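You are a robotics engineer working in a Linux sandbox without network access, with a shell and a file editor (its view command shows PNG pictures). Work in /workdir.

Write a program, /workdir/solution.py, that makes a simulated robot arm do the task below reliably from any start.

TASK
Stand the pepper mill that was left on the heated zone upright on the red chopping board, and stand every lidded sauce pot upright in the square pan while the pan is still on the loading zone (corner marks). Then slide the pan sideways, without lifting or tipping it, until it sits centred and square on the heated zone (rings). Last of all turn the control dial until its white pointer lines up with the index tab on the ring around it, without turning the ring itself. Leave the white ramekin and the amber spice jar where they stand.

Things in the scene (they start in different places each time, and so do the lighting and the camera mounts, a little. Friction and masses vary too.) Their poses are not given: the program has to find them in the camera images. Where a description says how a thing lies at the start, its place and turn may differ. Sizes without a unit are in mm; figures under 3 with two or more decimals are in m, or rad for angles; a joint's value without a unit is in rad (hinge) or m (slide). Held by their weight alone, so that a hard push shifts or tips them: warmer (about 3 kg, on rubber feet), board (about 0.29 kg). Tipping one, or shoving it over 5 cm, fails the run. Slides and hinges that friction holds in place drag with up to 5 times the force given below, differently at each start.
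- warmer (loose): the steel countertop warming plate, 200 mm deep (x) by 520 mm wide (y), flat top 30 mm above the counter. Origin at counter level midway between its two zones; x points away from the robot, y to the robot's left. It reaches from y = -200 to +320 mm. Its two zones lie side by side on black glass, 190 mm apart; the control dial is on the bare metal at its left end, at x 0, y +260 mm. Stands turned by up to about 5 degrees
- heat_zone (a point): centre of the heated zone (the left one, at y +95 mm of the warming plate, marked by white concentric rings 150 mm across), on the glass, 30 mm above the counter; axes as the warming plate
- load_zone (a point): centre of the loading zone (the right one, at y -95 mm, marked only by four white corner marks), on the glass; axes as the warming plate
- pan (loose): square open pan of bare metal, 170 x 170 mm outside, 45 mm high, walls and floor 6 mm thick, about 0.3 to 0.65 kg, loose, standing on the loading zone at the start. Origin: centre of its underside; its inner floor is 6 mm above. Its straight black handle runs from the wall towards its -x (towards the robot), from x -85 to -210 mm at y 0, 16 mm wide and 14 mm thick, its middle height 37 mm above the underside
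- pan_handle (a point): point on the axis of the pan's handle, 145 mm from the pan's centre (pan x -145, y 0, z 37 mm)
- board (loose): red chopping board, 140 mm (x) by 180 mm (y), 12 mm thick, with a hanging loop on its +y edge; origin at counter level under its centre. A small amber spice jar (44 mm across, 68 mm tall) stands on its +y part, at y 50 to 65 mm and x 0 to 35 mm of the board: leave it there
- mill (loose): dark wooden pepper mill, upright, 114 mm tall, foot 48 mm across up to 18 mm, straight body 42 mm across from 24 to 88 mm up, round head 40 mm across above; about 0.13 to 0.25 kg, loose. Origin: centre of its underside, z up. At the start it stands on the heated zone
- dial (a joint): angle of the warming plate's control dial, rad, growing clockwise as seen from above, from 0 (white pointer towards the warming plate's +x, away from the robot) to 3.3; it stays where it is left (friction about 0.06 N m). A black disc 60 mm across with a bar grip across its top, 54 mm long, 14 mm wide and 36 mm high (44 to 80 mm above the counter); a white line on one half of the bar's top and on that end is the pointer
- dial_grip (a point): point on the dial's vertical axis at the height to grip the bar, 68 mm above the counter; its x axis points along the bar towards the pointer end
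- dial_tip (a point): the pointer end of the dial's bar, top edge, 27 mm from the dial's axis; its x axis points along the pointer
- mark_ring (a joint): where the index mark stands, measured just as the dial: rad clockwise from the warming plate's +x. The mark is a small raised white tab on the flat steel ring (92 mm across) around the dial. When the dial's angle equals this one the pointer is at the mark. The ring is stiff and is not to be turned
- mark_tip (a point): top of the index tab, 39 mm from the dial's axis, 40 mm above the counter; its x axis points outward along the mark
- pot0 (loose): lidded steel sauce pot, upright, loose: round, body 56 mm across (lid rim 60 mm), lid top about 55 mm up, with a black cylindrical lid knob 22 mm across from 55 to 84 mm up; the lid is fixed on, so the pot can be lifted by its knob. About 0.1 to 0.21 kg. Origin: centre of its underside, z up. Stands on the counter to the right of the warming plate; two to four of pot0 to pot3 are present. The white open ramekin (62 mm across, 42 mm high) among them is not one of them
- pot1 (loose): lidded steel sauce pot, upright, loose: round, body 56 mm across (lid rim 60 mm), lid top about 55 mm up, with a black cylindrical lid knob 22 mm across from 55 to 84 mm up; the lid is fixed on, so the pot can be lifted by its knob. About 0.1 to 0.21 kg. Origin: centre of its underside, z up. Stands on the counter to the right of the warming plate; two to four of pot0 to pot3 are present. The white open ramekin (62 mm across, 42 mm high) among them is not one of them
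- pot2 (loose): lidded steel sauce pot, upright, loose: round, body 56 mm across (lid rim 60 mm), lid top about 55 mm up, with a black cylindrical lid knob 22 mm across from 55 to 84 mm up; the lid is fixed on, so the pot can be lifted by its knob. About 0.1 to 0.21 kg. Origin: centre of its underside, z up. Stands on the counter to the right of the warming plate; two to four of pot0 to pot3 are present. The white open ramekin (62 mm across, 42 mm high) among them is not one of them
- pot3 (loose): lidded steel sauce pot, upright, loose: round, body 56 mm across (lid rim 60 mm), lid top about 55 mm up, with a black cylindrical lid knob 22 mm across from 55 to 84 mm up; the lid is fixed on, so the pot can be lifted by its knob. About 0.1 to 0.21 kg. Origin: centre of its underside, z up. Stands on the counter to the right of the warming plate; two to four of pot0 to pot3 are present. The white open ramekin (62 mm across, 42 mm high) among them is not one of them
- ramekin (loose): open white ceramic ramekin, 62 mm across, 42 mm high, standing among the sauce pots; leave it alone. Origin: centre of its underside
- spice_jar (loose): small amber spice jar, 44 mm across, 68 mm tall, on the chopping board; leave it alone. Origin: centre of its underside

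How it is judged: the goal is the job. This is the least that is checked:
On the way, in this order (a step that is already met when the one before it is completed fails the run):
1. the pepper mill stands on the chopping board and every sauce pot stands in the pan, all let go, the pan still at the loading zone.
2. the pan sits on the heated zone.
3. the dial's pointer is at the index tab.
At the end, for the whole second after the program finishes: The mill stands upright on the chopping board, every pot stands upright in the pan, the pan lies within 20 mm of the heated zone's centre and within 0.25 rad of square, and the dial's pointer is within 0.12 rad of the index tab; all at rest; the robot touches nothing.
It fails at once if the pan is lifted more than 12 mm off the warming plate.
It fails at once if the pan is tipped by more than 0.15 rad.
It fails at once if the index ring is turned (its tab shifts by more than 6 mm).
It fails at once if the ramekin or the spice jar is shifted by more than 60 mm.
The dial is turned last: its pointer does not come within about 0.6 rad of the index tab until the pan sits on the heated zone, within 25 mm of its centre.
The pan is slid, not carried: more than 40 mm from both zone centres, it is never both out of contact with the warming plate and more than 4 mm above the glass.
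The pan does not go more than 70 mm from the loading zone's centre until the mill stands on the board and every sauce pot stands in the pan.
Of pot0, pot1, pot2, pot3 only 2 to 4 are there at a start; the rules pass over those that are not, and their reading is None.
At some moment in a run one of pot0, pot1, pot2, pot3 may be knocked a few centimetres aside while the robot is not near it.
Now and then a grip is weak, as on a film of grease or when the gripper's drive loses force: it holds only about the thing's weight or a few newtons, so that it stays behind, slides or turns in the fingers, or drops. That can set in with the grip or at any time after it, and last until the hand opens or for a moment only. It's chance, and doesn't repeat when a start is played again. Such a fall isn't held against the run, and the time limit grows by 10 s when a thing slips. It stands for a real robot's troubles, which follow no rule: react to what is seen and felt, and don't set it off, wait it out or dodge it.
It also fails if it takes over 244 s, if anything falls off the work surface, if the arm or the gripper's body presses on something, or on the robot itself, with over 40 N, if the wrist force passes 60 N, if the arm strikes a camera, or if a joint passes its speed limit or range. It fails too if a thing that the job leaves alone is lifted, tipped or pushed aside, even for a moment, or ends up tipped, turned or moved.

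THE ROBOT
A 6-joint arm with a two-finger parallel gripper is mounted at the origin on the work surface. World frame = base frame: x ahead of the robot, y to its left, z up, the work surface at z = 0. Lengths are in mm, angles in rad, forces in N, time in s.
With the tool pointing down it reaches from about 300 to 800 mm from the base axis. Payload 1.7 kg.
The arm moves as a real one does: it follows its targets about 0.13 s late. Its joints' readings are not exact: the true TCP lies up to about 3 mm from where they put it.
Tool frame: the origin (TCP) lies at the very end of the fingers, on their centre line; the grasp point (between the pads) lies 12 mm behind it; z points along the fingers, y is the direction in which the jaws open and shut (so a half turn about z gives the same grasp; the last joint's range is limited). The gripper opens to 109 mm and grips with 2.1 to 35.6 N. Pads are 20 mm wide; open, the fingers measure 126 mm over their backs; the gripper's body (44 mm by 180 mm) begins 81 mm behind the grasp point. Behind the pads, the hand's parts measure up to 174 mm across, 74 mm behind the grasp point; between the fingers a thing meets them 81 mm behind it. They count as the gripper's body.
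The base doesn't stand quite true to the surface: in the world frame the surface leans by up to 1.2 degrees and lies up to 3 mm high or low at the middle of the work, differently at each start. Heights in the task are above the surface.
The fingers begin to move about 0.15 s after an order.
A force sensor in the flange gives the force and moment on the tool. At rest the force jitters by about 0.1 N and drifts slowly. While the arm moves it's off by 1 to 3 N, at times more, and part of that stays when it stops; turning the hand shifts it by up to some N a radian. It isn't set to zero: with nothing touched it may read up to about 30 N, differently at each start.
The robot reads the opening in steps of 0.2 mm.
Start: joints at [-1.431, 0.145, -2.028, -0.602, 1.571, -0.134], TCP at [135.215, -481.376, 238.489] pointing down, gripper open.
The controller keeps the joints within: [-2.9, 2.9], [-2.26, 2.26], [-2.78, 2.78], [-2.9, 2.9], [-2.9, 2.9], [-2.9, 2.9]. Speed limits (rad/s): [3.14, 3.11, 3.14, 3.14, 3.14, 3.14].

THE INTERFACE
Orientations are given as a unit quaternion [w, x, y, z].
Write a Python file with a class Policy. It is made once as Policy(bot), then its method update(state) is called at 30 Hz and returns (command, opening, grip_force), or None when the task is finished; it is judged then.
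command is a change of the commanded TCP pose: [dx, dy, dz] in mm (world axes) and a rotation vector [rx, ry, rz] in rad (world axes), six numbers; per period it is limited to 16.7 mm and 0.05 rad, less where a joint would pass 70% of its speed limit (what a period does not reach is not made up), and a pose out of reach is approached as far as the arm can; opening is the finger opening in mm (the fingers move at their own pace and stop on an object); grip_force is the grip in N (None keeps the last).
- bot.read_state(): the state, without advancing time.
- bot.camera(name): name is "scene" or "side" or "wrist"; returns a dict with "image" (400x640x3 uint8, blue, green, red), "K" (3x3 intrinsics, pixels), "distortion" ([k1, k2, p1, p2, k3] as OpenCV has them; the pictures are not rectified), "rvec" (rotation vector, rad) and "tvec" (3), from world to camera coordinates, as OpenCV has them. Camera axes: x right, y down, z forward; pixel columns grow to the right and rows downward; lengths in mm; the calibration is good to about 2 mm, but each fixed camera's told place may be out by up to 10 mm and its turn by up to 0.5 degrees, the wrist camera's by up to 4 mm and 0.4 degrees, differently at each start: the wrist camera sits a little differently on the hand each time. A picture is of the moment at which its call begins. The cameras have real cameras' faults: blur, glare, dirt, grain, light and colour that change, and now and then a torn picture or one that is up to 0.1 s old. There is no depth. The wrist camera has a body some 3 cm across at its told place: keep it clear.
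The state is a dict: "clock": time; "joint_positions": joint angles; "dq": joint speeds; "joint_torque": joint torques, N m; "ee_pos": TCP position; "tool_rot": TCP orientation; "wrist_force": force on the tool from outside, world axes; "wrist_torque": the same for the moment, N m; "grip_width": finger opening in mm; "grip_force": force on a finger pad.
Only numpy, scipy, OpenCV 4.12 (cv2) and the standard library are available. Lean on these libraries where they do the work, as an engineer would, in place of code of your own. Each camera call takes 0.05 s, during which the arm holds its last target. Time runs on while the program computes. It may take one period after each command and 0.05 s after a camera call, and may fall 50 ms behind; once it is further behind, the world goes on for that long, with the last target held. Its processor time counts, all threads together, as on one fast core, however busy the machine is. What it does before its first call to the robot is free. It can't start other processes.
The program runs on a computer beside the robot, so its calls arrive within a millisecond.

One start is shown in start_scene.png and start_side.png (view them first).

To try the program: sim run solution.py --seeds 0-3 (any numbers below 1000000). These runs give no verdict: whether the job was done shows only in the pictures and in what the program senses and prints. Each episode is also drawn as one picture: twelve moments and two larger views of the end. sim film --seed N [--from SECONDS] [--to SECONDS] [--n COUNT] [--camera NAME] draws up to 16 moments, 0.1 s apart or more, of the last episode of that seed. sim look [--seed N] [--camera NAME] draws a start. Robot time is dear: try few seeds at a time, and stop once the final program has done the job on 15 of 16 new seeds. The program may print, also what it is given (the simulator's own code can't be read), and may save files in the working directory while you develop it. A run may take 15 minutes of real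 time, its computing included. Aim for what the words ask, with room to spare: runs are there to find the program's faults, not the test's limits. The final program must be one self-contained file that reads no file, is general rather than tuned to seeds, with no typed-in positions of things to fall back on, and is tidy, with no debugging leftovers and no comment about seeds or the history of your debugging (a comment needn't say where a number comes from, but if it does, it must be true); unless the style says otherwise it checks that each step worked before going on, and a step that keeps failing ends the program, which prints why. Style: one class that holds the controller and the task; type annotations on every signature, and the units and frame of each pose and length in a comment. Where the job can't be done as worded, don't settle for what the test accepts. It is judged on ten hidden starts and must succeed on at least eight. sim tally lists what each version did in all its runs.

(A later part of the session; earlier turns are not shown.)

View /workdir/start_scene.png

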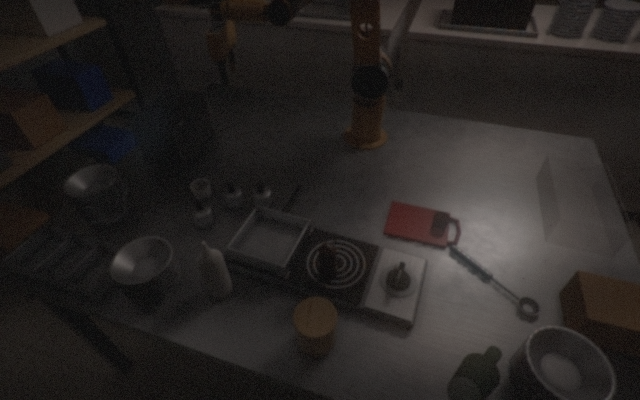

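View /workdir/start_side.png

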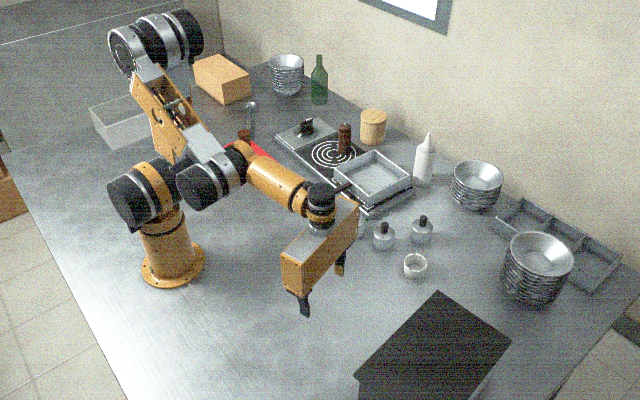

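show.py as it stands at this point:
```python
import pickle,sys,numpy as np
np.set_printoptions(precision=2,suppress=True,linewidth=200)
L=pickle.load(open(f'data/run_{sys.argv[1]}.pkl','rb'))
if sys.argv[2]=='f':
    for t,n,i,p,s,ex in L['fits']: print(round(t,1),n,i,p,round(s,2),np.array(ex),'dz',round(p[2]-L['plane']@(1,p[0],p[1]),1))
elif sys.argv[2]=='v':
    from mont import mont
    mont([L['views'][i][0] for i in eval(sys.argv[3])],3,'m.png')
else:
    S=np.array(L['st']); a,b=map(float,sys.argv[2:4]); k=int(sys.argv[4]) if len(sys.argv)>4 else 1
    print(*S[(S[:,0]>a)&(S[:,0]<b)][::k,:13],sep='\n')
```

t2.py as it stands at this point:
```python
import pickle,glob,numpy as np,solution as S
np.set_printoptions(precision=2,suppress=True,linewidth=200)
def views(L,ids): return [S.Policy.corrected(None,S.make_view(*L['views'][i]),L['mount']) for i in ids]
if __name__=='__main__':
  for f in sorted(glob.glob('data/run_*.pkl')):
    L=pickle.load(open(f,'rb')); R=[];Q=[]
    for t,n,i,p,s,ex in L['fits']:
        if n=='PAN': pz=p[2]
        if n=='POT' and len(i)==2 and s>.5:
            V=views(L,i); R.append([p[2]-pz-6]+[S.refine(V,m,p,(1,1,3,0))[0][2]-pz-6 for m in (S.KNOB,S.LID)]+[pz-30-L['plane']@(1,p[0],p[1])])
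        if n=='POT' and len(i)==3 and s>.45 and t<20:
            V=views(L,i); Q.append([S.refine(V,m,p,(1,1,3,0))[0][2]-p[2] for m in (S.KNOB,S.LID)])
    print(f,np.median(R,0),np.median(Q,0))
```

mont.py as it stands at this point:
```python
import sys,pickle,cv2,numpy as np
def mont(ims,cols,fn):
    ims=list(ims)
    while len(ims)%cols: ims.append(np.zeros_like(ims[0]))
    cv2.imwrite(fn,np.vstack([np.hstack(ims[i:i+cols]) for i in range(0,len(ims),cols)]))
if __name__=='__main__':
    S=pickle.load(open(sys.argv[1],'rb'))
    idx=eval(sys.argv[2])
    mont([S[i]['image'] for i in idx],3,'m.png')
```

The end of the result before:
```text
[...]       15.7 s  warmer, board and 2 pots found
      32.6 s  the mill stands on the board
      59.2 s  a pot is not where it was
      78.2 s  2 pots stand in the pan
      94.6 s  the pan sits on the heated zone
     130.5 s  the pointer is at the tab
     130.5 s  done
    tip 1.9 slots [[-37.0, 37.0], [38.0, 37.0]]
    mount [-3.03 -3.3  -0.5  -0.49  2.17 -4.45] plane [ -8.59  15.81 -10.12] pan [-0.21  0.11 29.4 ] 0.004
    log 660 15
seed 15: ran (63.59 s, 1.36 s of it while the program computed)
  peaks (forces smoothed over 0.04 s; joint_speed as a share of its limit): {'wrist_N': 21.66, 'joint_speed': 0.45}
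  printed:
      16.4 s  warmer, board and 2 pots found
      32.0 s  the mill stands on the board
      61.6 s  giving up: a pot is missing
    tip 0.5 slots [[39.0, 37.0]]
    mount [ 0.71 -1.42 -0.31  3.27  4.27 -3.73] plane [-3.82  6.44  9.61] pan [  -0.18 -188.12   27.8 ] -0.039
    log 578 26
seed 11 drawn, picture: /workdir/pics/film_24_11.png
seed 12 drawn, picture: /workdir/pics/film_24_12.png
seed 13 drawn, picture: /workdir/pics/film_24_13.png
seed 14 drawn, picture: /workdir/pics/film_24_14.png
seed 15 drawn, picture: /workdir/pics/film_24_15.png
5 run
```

```bash
cd /workdir; python3 show.py 578_26 f | grep -v RINGS; echo; python3 show.py 553_50 f | grep PAN | awk 'NR%5==1'; python3 show.py 553_50 110 135 12; python3 show.py 660_15 f | grep -E "DIAL|TAB"; python3 show.py 604_-13 33.5 36.5 2;  python3 show.py 578_26 v "range(13,22)"
```

View /workdir/pics/film_24_15.png

```text
16.4 PLATE [5, 6, 7, 8] [577.51  25.78   0.53  -0.  ] 0.53 [] dz 0.4
16.4 POT [0, 1, 2] [ 393.65 -401.67   -5.4     0.  ] 0.52 [0.7  0.46] dz -0.2
16.4 POT [0, 1, 2] [ 500.06 -433.95   -4.82    0.  ] 0.49 [0.61 0.45] dz -0.0
16.4 BOARD [3, 4] [407.22 414.67   0.53   0.07] 0.86 [] dz -2.3
16.4 BOARD [3, 4] [408.07 414.67   2.7    0.06] 0.81 [] dz -0.1
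18.4 MILL [9] [561.77  47.66  30.26   0.  ] 0.75 [] dz 30.0
32.0 MILL [10] [410.97 378.93  14.47   0.  ] 0.81 [] dz 12.0
40.6 PAN [11, 12] [ 577.19 -162.18   26.78   -0.04] 0.67 [] dz 28.4
40.6 PAN [11, 12] [ 584.57 -162.43   28.4    -0.04] 0.55 [] dz 30.0
40.6 PAN [11, 12] [ 571.5  -161.85   26.64   -0.04] 0.59 [] dz 28.3
40.6 PAN [11, 12] [ 577.39 -156.59   27.02   -0.04] 0.48 [] dz 28.6
40.6 PAN [11, 12] [ 577.04 -167.98   26.08   -0.04] 0.51 [] dz 27.8
42.4 POT [13] [ 448.26 -433.24   -5.07    0.  ] 0.51 [0.67 0.42] dz 0.0
42.4 POT [13] [ 504.17 -434.42   -4.77    0.  ] 0.6 [0.63 0.59] dz -0.0
42.4 POT [13] [ 583.34 -367.12   -3.62    0.  ] 0.3 [0.42 0.3 ] dz -0.0
42.4 POT [13] [ 544.69 -343.03   -3.64    0.  ] 0.2 [0.41 0.14] dz -0.0
55.9 PAN [14, 15] [ 577.15 -162.34   26.76   -0.04] 0.67 [] dz 28.4
55.9 PAN [14, 15] [ 584.52 -162.56   28.51   -0.04] 0.58 [] dz 30.1
55.9 PAN [14, 15] [ 571.51 -161.95   26.83   -0.04] 0.6 [] dz 28.5
55.9 PAN [14, 15] [ 577.05 -156.48   27.57   -0.04] 0.47 [] dz 29.2
55.9 PAN [14, 15] [ 576.98 -167.92   26.19   -0.04] 0.43 [] dz 27.9
55.9 POT [14, 15] [ 617.25 -127.1    34.35    0.  ] 0.53 [0.61 0.47] dz 35.4
61.6 POT [17, 18, 19] [ 616.37 -126.53   33.19    0.  ] 0.52 [0.74 0.41] dz 34.3
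61.6 POT [17, 18, 19] [ 596.09 -359.33   -5.39    0.  ] 0.27 [0.49 0.21] dz -2.0
61.6 POT [17, 18, 19] [ 446.12 -433.49   -7.22    0.  ] 0.45 [0.52 0.44] dz -2.1

40.1 PAN [11, 12] [ 554.97 -143.43   36.16   -0.03] 0.6 [] dz 30.6
54.9 PAN [14, 15] [ 559.88 -143.46   35.99   -0.03] 0.65 [] dz 30.4
68.5 PAN [17, 18] [ 548.86 -143.3    35.86   -0.03] 0.62 [] dz 30.4
71.4 PAN [19, 20] [ 548.61 -143.01   35.56   -0.03] 0.7 [] dz 30.1
86.8 PAN [22, 23] [ 560.32 -143.54   36.03   -0.03] 0.64 [] dz 30.4
103.2 PAN [26, 27] [ 549.32 -143.14   36.15   -0.03] 0.61 [] dz 30.7
123.2 PAN [31, 32] [564.14  50.08  34.65   0.  ] 0.66 [] dz 31.5
133.6 PAN [33, 34] [563.94  50.03  34.28   0.  ] 0.66 [] dz 31.2
144.0 PAN [35, 36] [564.05  50.09  34.34   0.  ] 0.66 [] dz 31.2
154.5 PAN [37, 38] [564.07  49.97  33.7    0.  ] 0.66 [] dz 30.6
[ 110.01  547.26 -249.52  146.28    3.03   12.51   -2.95   -0.49    0.23    0.47  108.7     0.    109.  ]
[ 110.41  547.28 -249.06  144.27    3.18   12.11   -2.59   -0.49    0.24    0.46  108.7     0.    109.  ]
[ 110.81  546.98 -248.8   128.6     2.66   11.82   -2.9    -0.5     0.21    0.46  108.7     0.    109.  ]
[ 111.21  546.85 -248.71  104.12    4.06   11.55   -2.25   -0.47    0.24    0.45  108.7     0.    109.  ]
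[ 111.61  546.63 -248.65   79.87    3.52   11.68   -2.34   -0.49    0.21    0.45  108.7     0.    109.  ]
[ 112.01  545.4  -249.48   59.01    3.07   11.56   -2.7    -0.5     0.22    0.47  108.7     0.    109.  ]
[ 112.41  545.05 -249.3    58.68    2.95   11.82   -2.5    -0.49    0.21    0.46  108.7     0.    109.  ]
[ 112.81  546.12 -239.87   59.05    3.63   12.02   -2.71   -0.47    0.25    0.45  108.7     0.    109.  ]
[ 113.21  546.48 -236.43   59.62    3.16   10.19   -4.07   -0.78    0.22    0.51  108.7     0.73  109.  ]
[ 113.61  546.74 -229.66   59.59    3.24   10.02   -3.68   -0.86    0.24    0.46  108.7     0.84  109.  ]
[ 114.01  547.55 -211.49   59.48    3.47    9.57   -4.44   -0.83    0.25    0.44  108.7     0.85  109.  ]
[ 114.41  548.21 -193.63   59.3     3.61    9.71   -3.93   -0.86    0.32    0.46  108.7     0.93  109.  ]
[ 114.81  548.87 -175.68   59.11    2.54    9.71   -2.79   -0.89    0.38    0.45  108.7     1.04  109.  ]
[ 115.21  549.54 -157.72   58.9     3.52    9.54   -1.99   -0.93    0.34    0.46  108.7     1.16  109.  ]
[ 115.61  550.22 -139.68   58.67    2.95    9.04   -0.28   -0.98    0.29    0.46  108.7     1.27  109.  ]
[ 116.01  550.82 -121.67   58.39    3.45    8.68    0.81   -0.99    0.24    0.44  108.7     1.37  109.  ]
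[ 116.41  551.31 -103.62   57.96    3.09    8.8     0.12   -1.01    0.27    0.46  108.7     1.42  109.  ]
[116.81 551.86 -85.6   57.62   2.84   8.49  -0.01  -1.     0.3    0.46 108.7    1.4  109.  ]
[117.21 552.53 -67.61  57.42   2.79   8.52   0.31  -0.99   0.26   0.43 108.7    1.41 109.  ]
[117.61 553.11 -49.61  57.11   3.07   8.66   0.5   -0.95   0.27   0.44 108.7    1.38 109.  ]
[118.01 553.26 -44.15  57.     3.26   8.95  -0.3   -0.97   0.33   0.55 108.7    1.32 109.  ]
[118.41 552.21 -55.25  56.93   2.96  12.43  -2.68  -0.52   0.22   0.45 108.7    0.   109.  ]
[118.81 552.93 -56.    57.45   3.4   12.26  -2.49  -0.51   0.24   0.47 108.7    0.   109.  ]
[119.21 553.45 -56.32 103.64   3.2   13.08  -2.72  -0.48   0.25   0.46 108.7    0.   109.  ]
[119.61 553.43 -56.33 160.11   3.85  12.34  -3.14  -0.49   0.24   0.46 108.7    0.   109.  ]
[120.01 553.08 -56.31 179.5    3.76  11.97  -2.67  -0.49   0.26   0.48 108.7    0.   109.  ]
[120.41 544.52 -45.5  180.56   3.59  11.81  -2.5   -0.46   0.22   0.44 108.7    0.   109.  ]
[120.81 516.96  -3.14 186.24   2.1   11.16  -2.91  -0.51   0.26   0.34 108.7    0.   109.  ]
[121.21 489.29  39.22 191.57   3.93   8.62  -2.81  -0.51   0.27   0.14 108.7    0.   109.  ]
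[121.61 465.86  76.51 197.31   4.35   9.4   -2.16  -0.45   0.28  -0.03 108.7    0.   109.  ]
[122.01 462.64  80.18 196.09   5.38   9.29  -2.95  -0.51   0.27  -0.06 108.7    0.   109.  ]
[122.56 462.18  57.81 196.63   5.39  10.48  -2.91  -0.51   0.27  -0.06 108.7    0.   109.  ]
[122.96 462.3   21.84 197.41   4.97  10.53  -2.79  -0.56   0.26  -0.05 108.7    0.   109.  ]
[123.83 480.    21.22 199.38   2.18   9.89  -3.    -0.54   0.34  -0.06 108.7    0.   109.  ]
[124.23 612.11  38.23 187.68   6.53  11.33  -3.27  -0.53   0.25  -0.05 108.7    0.   109.  ]
[124.63 670.81  47.32 180.47   5.23   9.67  -3.13  -0.52   0.28  -0.06 108.7    0.   109.  ]
[125.03 671.32  49.61 180.     5.12   8.63  -3.09  -0.49   0.32  -0.06 108.7    0.   109.  ]
[125.43 671.3   51.02 142.51   4.7    9.57  -2.47  -0.5    0.26  -0.05 108.7    0.   109.  ]
[125.83 671.57  51.05 142.58   4.8    9.96  -2.41  -0.53   0.24  -0.05 108.7    0.   109.  ]
[126.23 671.06  51.06 120.19   4.87   9.98  -2.83  -0.52   0.26  -0.04 108.7    0.   109.  ]
[126.63 671.11  51.05  96.29   5.38   8.82  -2.32  -0.49   0.27  -0.07 108.7    0.   109.  ]
[127.03 671.    51.06  72.09   4.97   9.87  -2.67  -0.51   0.26  -0.07 108.7    0.   109.  ]
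[127.43 670.69  50.66  57.38   4.95   9.48  -3.14  -0.52   0.24  -0.06 108.7    0.   109.  ]
[127.83 665.75  50.01  54.75   5.     9.69  -3.09  -0.52   0.26  -0.06 108.7    0.   109.  ]
[128.23 658.75  49.71  57.94   5.11   9.74  -2.5   -0.53   0.27  -0.05 108.7    0.   109.  ]
[128.63 657.45  49.66  58.19   5.39   9.69  -2.67  -0.51   0.28  -0.07 108.7    0.   109.  ]
[129.03 648.42  49.82  57.55   5.32   9.6   -2.73  -0.52   0.31  -0.07 108.7    0.   109.  ]
[129.43 652.73  49.71  60.3    4.3   10.02  -3.11  -0.55   0.26  -0.04 108.7    0.   109.  ]
[129.83 660.15  49.44  57.46   5.02  10.05  -2.6   -0.53   0.25  -0.05 108.7    0.   109.  ]
[130.23 659.67  50.19  83.43   4.15  10.35  -3.21  -0.52   0.24  -0.05 108.7    0.   109.  ]
[130.63 660.24  50.24 141.85   4.76   9.85  -2.37  -0.56   0.27  -0.06 108.7    0.   109.  ]
[131.03 660.53  50.23 180.9    5.2    9.74  -2.6   -0.54   0.26  -0.07 108.7    0.   109.  ]
[131.43 649.03  51.68 179.24   6.93  10.15  -2.72  -0.53   0.17  -0.06 108.7    0.   109.  ]
[131.83 522.73  70.99 191.93   4.94  12.22  -2.99  -0.53   0.26  -0.05 108.7    0.   109.  ]
[132.23 463.61  79.96 198.1    5.33   9.61  -3.13  -0.52   0.29  -0.08 108.7    0.   109.  ]
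[132.78 462.41  79.63 196.75   4.98  10.36  -2.81  -0.48   0.27  -0.05 108.7    0.   109.  ]
[133.18 461.81  21.3  194.34   5.48   9.18  -2.99  -0.58   0.27  -0.07 108.7    0.   109.  ]
[134.04 462.17  19.98 196.65   5.26  10.07  -2.67  -0.54   0.25  -0.05 108.7    0.   109.  ]
[134.44 554.04  29.99 193.18   4.22   8.77  -2.11  -0.52   0.26  -0.04 108.7    0.   109.  ]
[134.84 667.13  45.89 181.01   6.07  10.64  -2.81  -0.54   0.17  -0.04 108.7    0.   109.  ]
97.3 DIAL [25, 26] [650.08 180.42   0.79  -0.32] 0.76 [] dz 0.9
97.3 TAB [25, 26] [650.08 180.42   0.79  -2.05] 0.79 [] dz 0.9
108.6 DIAL [27, 28] [649.96 180.62   2.01  -1.2 ] 0.76 [] dz 2.2
108.6 TAB [27, 28] [649.96 180.62   2.01  -2.05] 0.79 [] dz 2.2
120.6 DIAL [29, 30] [649.99 179.98  -3.07  -2.08] 0.76 [] dz -2.9
120.6 TAB [29, 30] [649.99 179.98  -3.07  -2.04] 0.71 [] dz -2.9
130.5 DIAL [31, 32] [649.97 180.05  -3.03  -2.07] 0.76 [] dz -2.9
130.5 TAB [31, 32] [649.97 180.05  -3.03  -2.05] 0.72 [] dz -2.9
[ 33.52 602.41 -12.35 173.99  -0.14  15.44   5.25   0.02   0.19  -0.46   0.52   0.     0.  ]
[ 33.58 604.6  -12.9  172.07   0.18  15.55   6.58   0.01   0.15  -0.48   0.52   0.     0.  ]
[ 33.65 606.05 -13.3  164.78   1.08  15.36   6.58   0.03   0.18  -0.45   0.52   0.     0.  ]
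[ 33.72 605.84 -13.49 152.31   0.91  16.15   5.06   0.02   0.17  -0.46   0.52   0.     0.  ]
[ 33.78 605.48 -13.6  138.    -0.42  15.88   6.38   0.02   0.19  -0.44   0.52   0.     0.  ]
[ 33.85 605.37 -13.73 123.62   0.06  15.41   6.99   0.03   0.19  -0.46   0.52   0.     0.  ]
[ 33.92 605.47 -13.88 109.6    0.46  15.7    6.85   0.01   0.19  -0.47   0.52   0.     0.  ]
[ 33.98 605.69 -14.06  95.83   1.17  15.42   6.3    0.     0.18  -0.46   0.52   0.     0.  ]
[ 34.05 605.89 -14.2   82.13   0.66  15.51   5.76   0.01   0.16  -0.46   0.52   0.     0.  ]
[ 34.12 605.83 -14.36  68.74   1.24  14.91   6.53   0.02   0.18  -0.46   0.52   0.     0.  ]
[ 34.18 605.3  -14.45  56.93   1.41  15.33   5.72   0.01   0.18  -0.47   0.52   0.     0.  ]
[ 34.25 604.66 -14.46  48.78   0.12  15.76   5.43   0.01   0.17  -0.46   0.52   0.     0.  ]
[ 34.32 604.53 -14.53  45.43  -0.21  14.79   5.32   0.02   0.18  -0.46   0.52   0.     0.  ]
[ 34.38 605.04 -14.67  45.53  -0.14  15.52   6.4    0.02   0.18  -0.45   0.52   0.     0.  ]
[ 34.45 605.43 -14.73  45.91  -0.16  15.45   5.87   0.01   0.17  -0.46   0.52   0.     0.  ]
[ 34.52 605.32 -14.71  45.86  -0.28  15.51   5.52   0.02   0.16  -0.46   0.52   0.     0.  ]
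[ 34.58 605.16 -14.69  45.78  -0.22  15.41   5.73   0.02   0.16  -0.46   0.52   0.     0.  ]
[ 34.65 605.02 -14.67  45.69   0.14  15.37   5.64   0.02   0.17  -0.46   0.52   0.     0.  ]
[ 34.72 604.79 -14.64  45.54  -0.31  15.82   5.84   0.01   0.18  -0.45   0.52   0.     0.  ]
[ 34.78 604.36 -14.57  45.27  -0.01  15.6    5.6    0.01   0.15  -0.48   0.52   0.     0.  ]
[ 34.85 603.81 -14.51  44.9    0.16  15.89   5.46   0.01   0.18  -0.47   0.52   0.     0.  ]
[ 34.92 603.39 -14.44  44.63   0.5   15.52   5.62   0.01   0.17  -0.46   0.52   0.     0.  ]
[ 34.98 603.2  -14.42  44.5    0.47  15.69   5.68   0.02   0.16  -0.48   0.52   0.     0.  ]
[ 35.05 603.18 -14.42  44.5    0.49  15.69   5.65   0.01   0.18  -0.46   0.52   0.     0.  ]
[ 35.12 603.19 -14.42  44.51   0.45  15.75   5.57   0.02   0.15  -0.48   0.52   0.     0.  ]
[ 35.18 603.2  -14.42  44.51   0.46  15.68   5.45   0.03   0.16  -0.45   0.52   0.     0.  ]
[ 35.25 603.2  -14.42  44.51   0.53  15.74   5.31   0.02   0.16  -0.47   0.52   0.     0.  ]
[ 35.32 603.2  -14.43  44.52   0.35  15.69   5.5    0.03   0.16  -0.46   0.52   0.     0.  ]
[ 35.38 603.21 -14.42  44.51   0.47  15.53   5.66   0.01   0.15  -0.46   0.52   0.     0.  ]
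[ 35.45 603.18 -14.39  44.15   0.71  15.39   5.7    0.02   0.16  -0.46   0.52   0.     0.  ]
[ 35.52 603.11 -14.11  43.38   0.18  16.06   6.36   0.01   0.17  -0.46   0.52   0.     0.  ]
[ 35.58 603.   -13.78  42.39   0.4   16.07   5.81   0.01   0.17  -0.48   0.52   0.     0.  ]
[ 35.65 602.89 -13.53  41.38   0.13  15.51   5.79  -0.     0.15  -0.44   0.52   0.     0.  ]
[ 35.72 602.83 -13.38  40.48   0.18  15.35   6.22   0.01   0.17  -0.46   0.52   0.     0.  ]
[ 35.78 602.79 -13.26  39.63   0.68  15.6    5.93   0.02   0.17  -0.47   0.52   0.     0.  ]
[ 35.85 602.77 -13.2   38.83   0.24  15.48   5.98   0.01   0.17  -0.45   0.52   0.     0.  ]
[ 35.92 602.75 -13.13  38.03   0.2   15.14   6.06   0.01   0.18  -0.45   0.52   0.     0.  ]
[ 35.98 602.72 -13.08  37.23   0.53  14.77   5.13   0.01   0.17  -0.45   0.52   0.     0.  ]
[ 36.05 602.69 -13.04  36.42   0.72  14.79   5.69   0.02   0.17  -0.45   0.52   0.     0.  ]
[ 36.12 602.64 -12.99  35.59   0.84  15.19   5.99   0.01   0.15  -0.46   0.52   0.     0.  ]
[ 36.18 602.59 -12.94  34.76   0.74  15.69   5.76   0.01   0.17  -0.46   0.52   0.     0.  ]
[ 36.25 602.54 -12.89  33.92   0.49  15.81   5.83   0.     0.18  -0.46   0.52   0.     0.  ]
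[ 36.32 602.49 -12.85  33.09   0.62  15.6    6.1    0.01   0.17  -0.46   0.52   0.     0.  ]
[ 36.38 602.44 -12.8   32.25   0.6   15.53   5.44   0.     0.16  -0.47   0.52   0.     0.  ]
[ 36.45 602.38 -12.76  31.41   1.04  15.31   5.52   0.01   0.16  -0.45   0.52   0.     0.  ]
Traceback (most recent call last):
  File "/workdir/show.py", line 8, in <module>
    mont([L['views'][i][0] for i in eval(sys.argv[3])],3,'m.png')
          ~~~~~~~~~~^^^
IndexError: list index out of range
```

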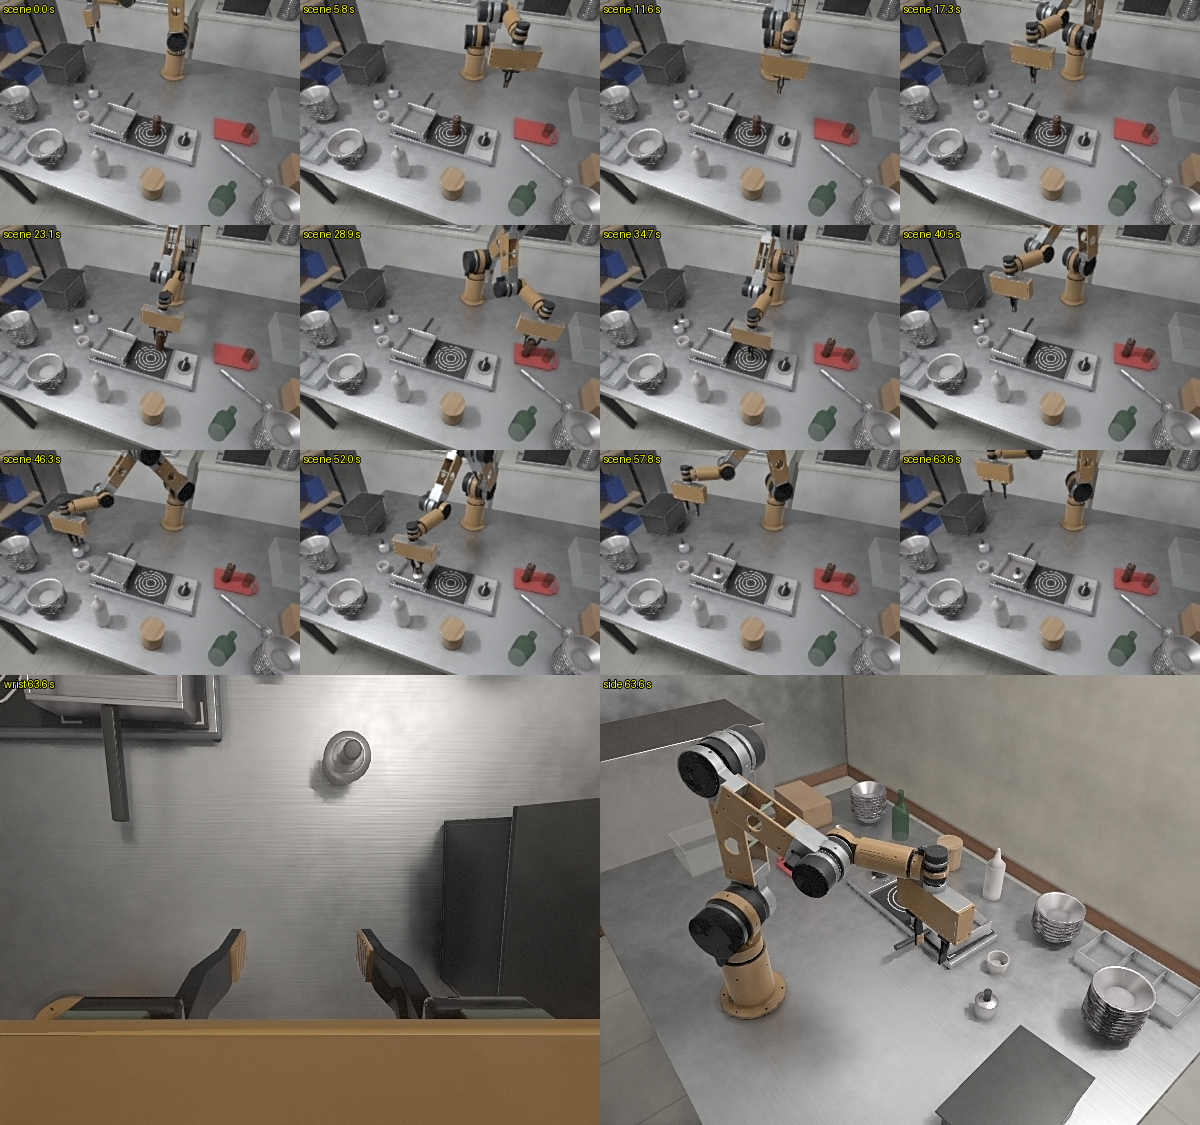

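```bash
cd /workdir; cat > t3.py <<'E'
import pickle,cv2,numpy as np,solution as S
from t2 import views
from mont import mont
def draw(im,v,model,pose,col,sc):
    for part in model:
        P,_=S.silhouette(v,part,pose[None])
        for u in S.project(v,P)[0]: cv2.circle(im,(int(round((u[0]+.5)*sc-.5)),int(round((u[1]+.5)*sc-.5))),1,col,-1)
def crop(L,i,pose,model,half=75,sc=3,z=50):
    v=views(L,[i])[0]; im=cv2.resize(L['views'][i][0],None,fx=sc,fy=sc,interpolation=cv2.INTER_CUBIC)
    draw(im,v,model,pose,(0,255,0),sc); u=S.project(v,pose[:3]+(0,0,z))*sc
    return cv2.getRectSubPix(im,(2*half*sc,2*half*sc),tuple(map(float,u)))
if __name__=='__main__':
    A=pickle.load(open('data/run_578_26.pkl','rb')); B=pickle.load(open('data/run_553_50.pkl','rb'))
    p=np.array([448.26,-433.24,-5.07,0])
    a=[crop(A,i,p,[],40,6) for i in (13,16,17,18)]
    b=[crop(B,i,q,S.PAN,120,2) for i,q in [(11,np.array([554.97,-143.43,36.16,-.03])),(12,np.array([554.97,-143.43,36.16,-.03])),(31,np.array([564.14,50.08,34.65,0])),(32,np.array([564.14,50.08,34.65,0]))]]
    mont(a+b,4,'m.png')
E
python3 t3.py; python3 show.py 553_50 f | grep PAN | head -40
```

View /workdir/m.png

```text
40.1 PAN [11, 12] [ 554.97 -143.43   36.16   -0.03] 0.6 [] dz 30.6
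40.1 PAN [11, 12] [ 560.44 -143.56   36.7    -0.03] 0.59 [] dz 31.1
40.1 PAN [11, 12] [ 548.9  -143.19   35.6    -0.03] 0.61 [] dz 30.2
40.1 PAN [11, 12] [ 554.79 -137.24   36.42   -0.02] 0.47 [] dz 31.0
40.1 PAN [11, 12] [ 554.63 -149.34   35.66   -0.03] 0.44 [] dz 30.0
54.9 PAN [14, 15] [ 559.88 -143.46   35.99   -0.03] 0.65 [] dz 30.4
54.9 PAN [14, 15] [ 565.52 -143.74   36.69   -0.03] 0.61 [] dz 30.9
54.9 PAN [14, 15] [ 554.36 -143.45   35.78   -0.03] 0.64 [] dz 30.3
54.9 PAN [14, 15] [ 565.24 -144.06   36.26   -0.03] 0.6 [] dz 30.5
54.9 PAN [14, 15] [ 559.16 -149.23   34.73   -0.02] 0.36 [] dz 29.0
68.5 PAN [17, 18] [ 548.86 -143.3    35.86   -0.03] 0.62 [] dz 30.4
68.5 PAN [17, 18] [ 554.23 -143.58   35.34   -0.03] 0.58 [] dz 29.8
68.5 PAN [17, 18] [ 543.18 -143.28   35.84   -0.03] 0.56 [] dz 30.5
68.5 PAN [17, 18] [ 548.86 -143.4    35.86   -0.03] 0.62 [] dz 30.4
68.5 PAN [17, 18] [ 548.69 -149.33   34.87   -0.02] 0.41 [] dz 29.4
71.4 PAN [19, 20] [ 548.61 -143.01   35.56   -0.03] 0.7 [] dz 30.1
71.4 PAN [19, 20] [ 554.14 -143.1    34.9    -0.03] 0.65 [] dz 29.4
71.4 PAN [19, 20] [ 543.56 -142.9    35.37   -0.03] 0.65 [] dz 30.1
71.4 PAN [19, 20] [ 548.35 -138.76   41.51   -0.01] 0.54 [] dz 36.2
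71.4 PAN [19, 20] [ 548.48 -150.15   35.16   -0.02] 0.49 [] dz 29.7
86.8 PAN [22, 23] [ 560.32 -143.54   36.03   -0.03] 0.64 [] dz 30.4
86.8 PAN [22, 23] [ 566.28 -143.73   36.38   -0.03] 0.6 [] dz 30.6
86.8 PAN [22, 23] [ 555.33 -143.51   35.71   -0.03] 0.63 [] dz 30.2
86.8 PAN [22, 23] [ 562.98 -143.67   37.03   -0.03] 0.61 [] dz 31.3
86.8 PAN [22, 23] [ 560.07 -149.38   34.27   -0.03] 0.35 [] dz 28.6
103.2 PAN [26, 27] [ 549.32 -143.14   36.15   -0.03] 0.61 [] dz 30.7
103.2 PAN [26, 27] [ 555.4  -143.39   35.14   -0.03] 0.57 [] dz 29.6
103.2 PAN [26, 27] [ 544.12 -142.91   35.91   -0.03] 0.55 [] dz 30.6
103.2 PAN [26, 27] [ 549.27 -143.11   36.14   -0.03] 0.61 [] dz 30.7
103.2 PAN [26, 27] [ 548.84 -148.95   34.48   -0.02] 0.4 [] dz 29.0
123.2 PAN [31, 32] [564.14  50.08  34.65   0.  ] 0.66 [] dz 31.5
123.2 PAN [31, 32] [570.4   49.87  35.24  -0.  ] 0.62 [] dz 32.0
123.2 PAN [31, 32] [558.91  49.92  33.2    0.  ] 0.64 [] dz 30.2
123.2 PAN [31, 32] [565.14  54.93  31.62   0.03] 0.55 [] dz 28.6
123.2 PAN [31, 32] [564.37  43.82  34.84   0.  ] 0.34 [] dz 31.6
133.6 PAN [33, 34] [563.94  50.03  34.28   0.  ] 0.66 [] dz 31.2
133.6 PAN [33, 34] [570.12  49.97  34.85   0.  ] 0.62 [] dz 31.6
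133.6 PAN [33, 34] [558.43  49.84  33.72   0.  ] 0.64 [] dz 30.7
133.6 PAN [33, 34] [564.02  49.99  35.3    0.  ] 0.66 [] dz 32.2
133.6 PAN [33, 34] [564.22  43.82  34.49   0.01] 0.35 [] dz 31.3
```

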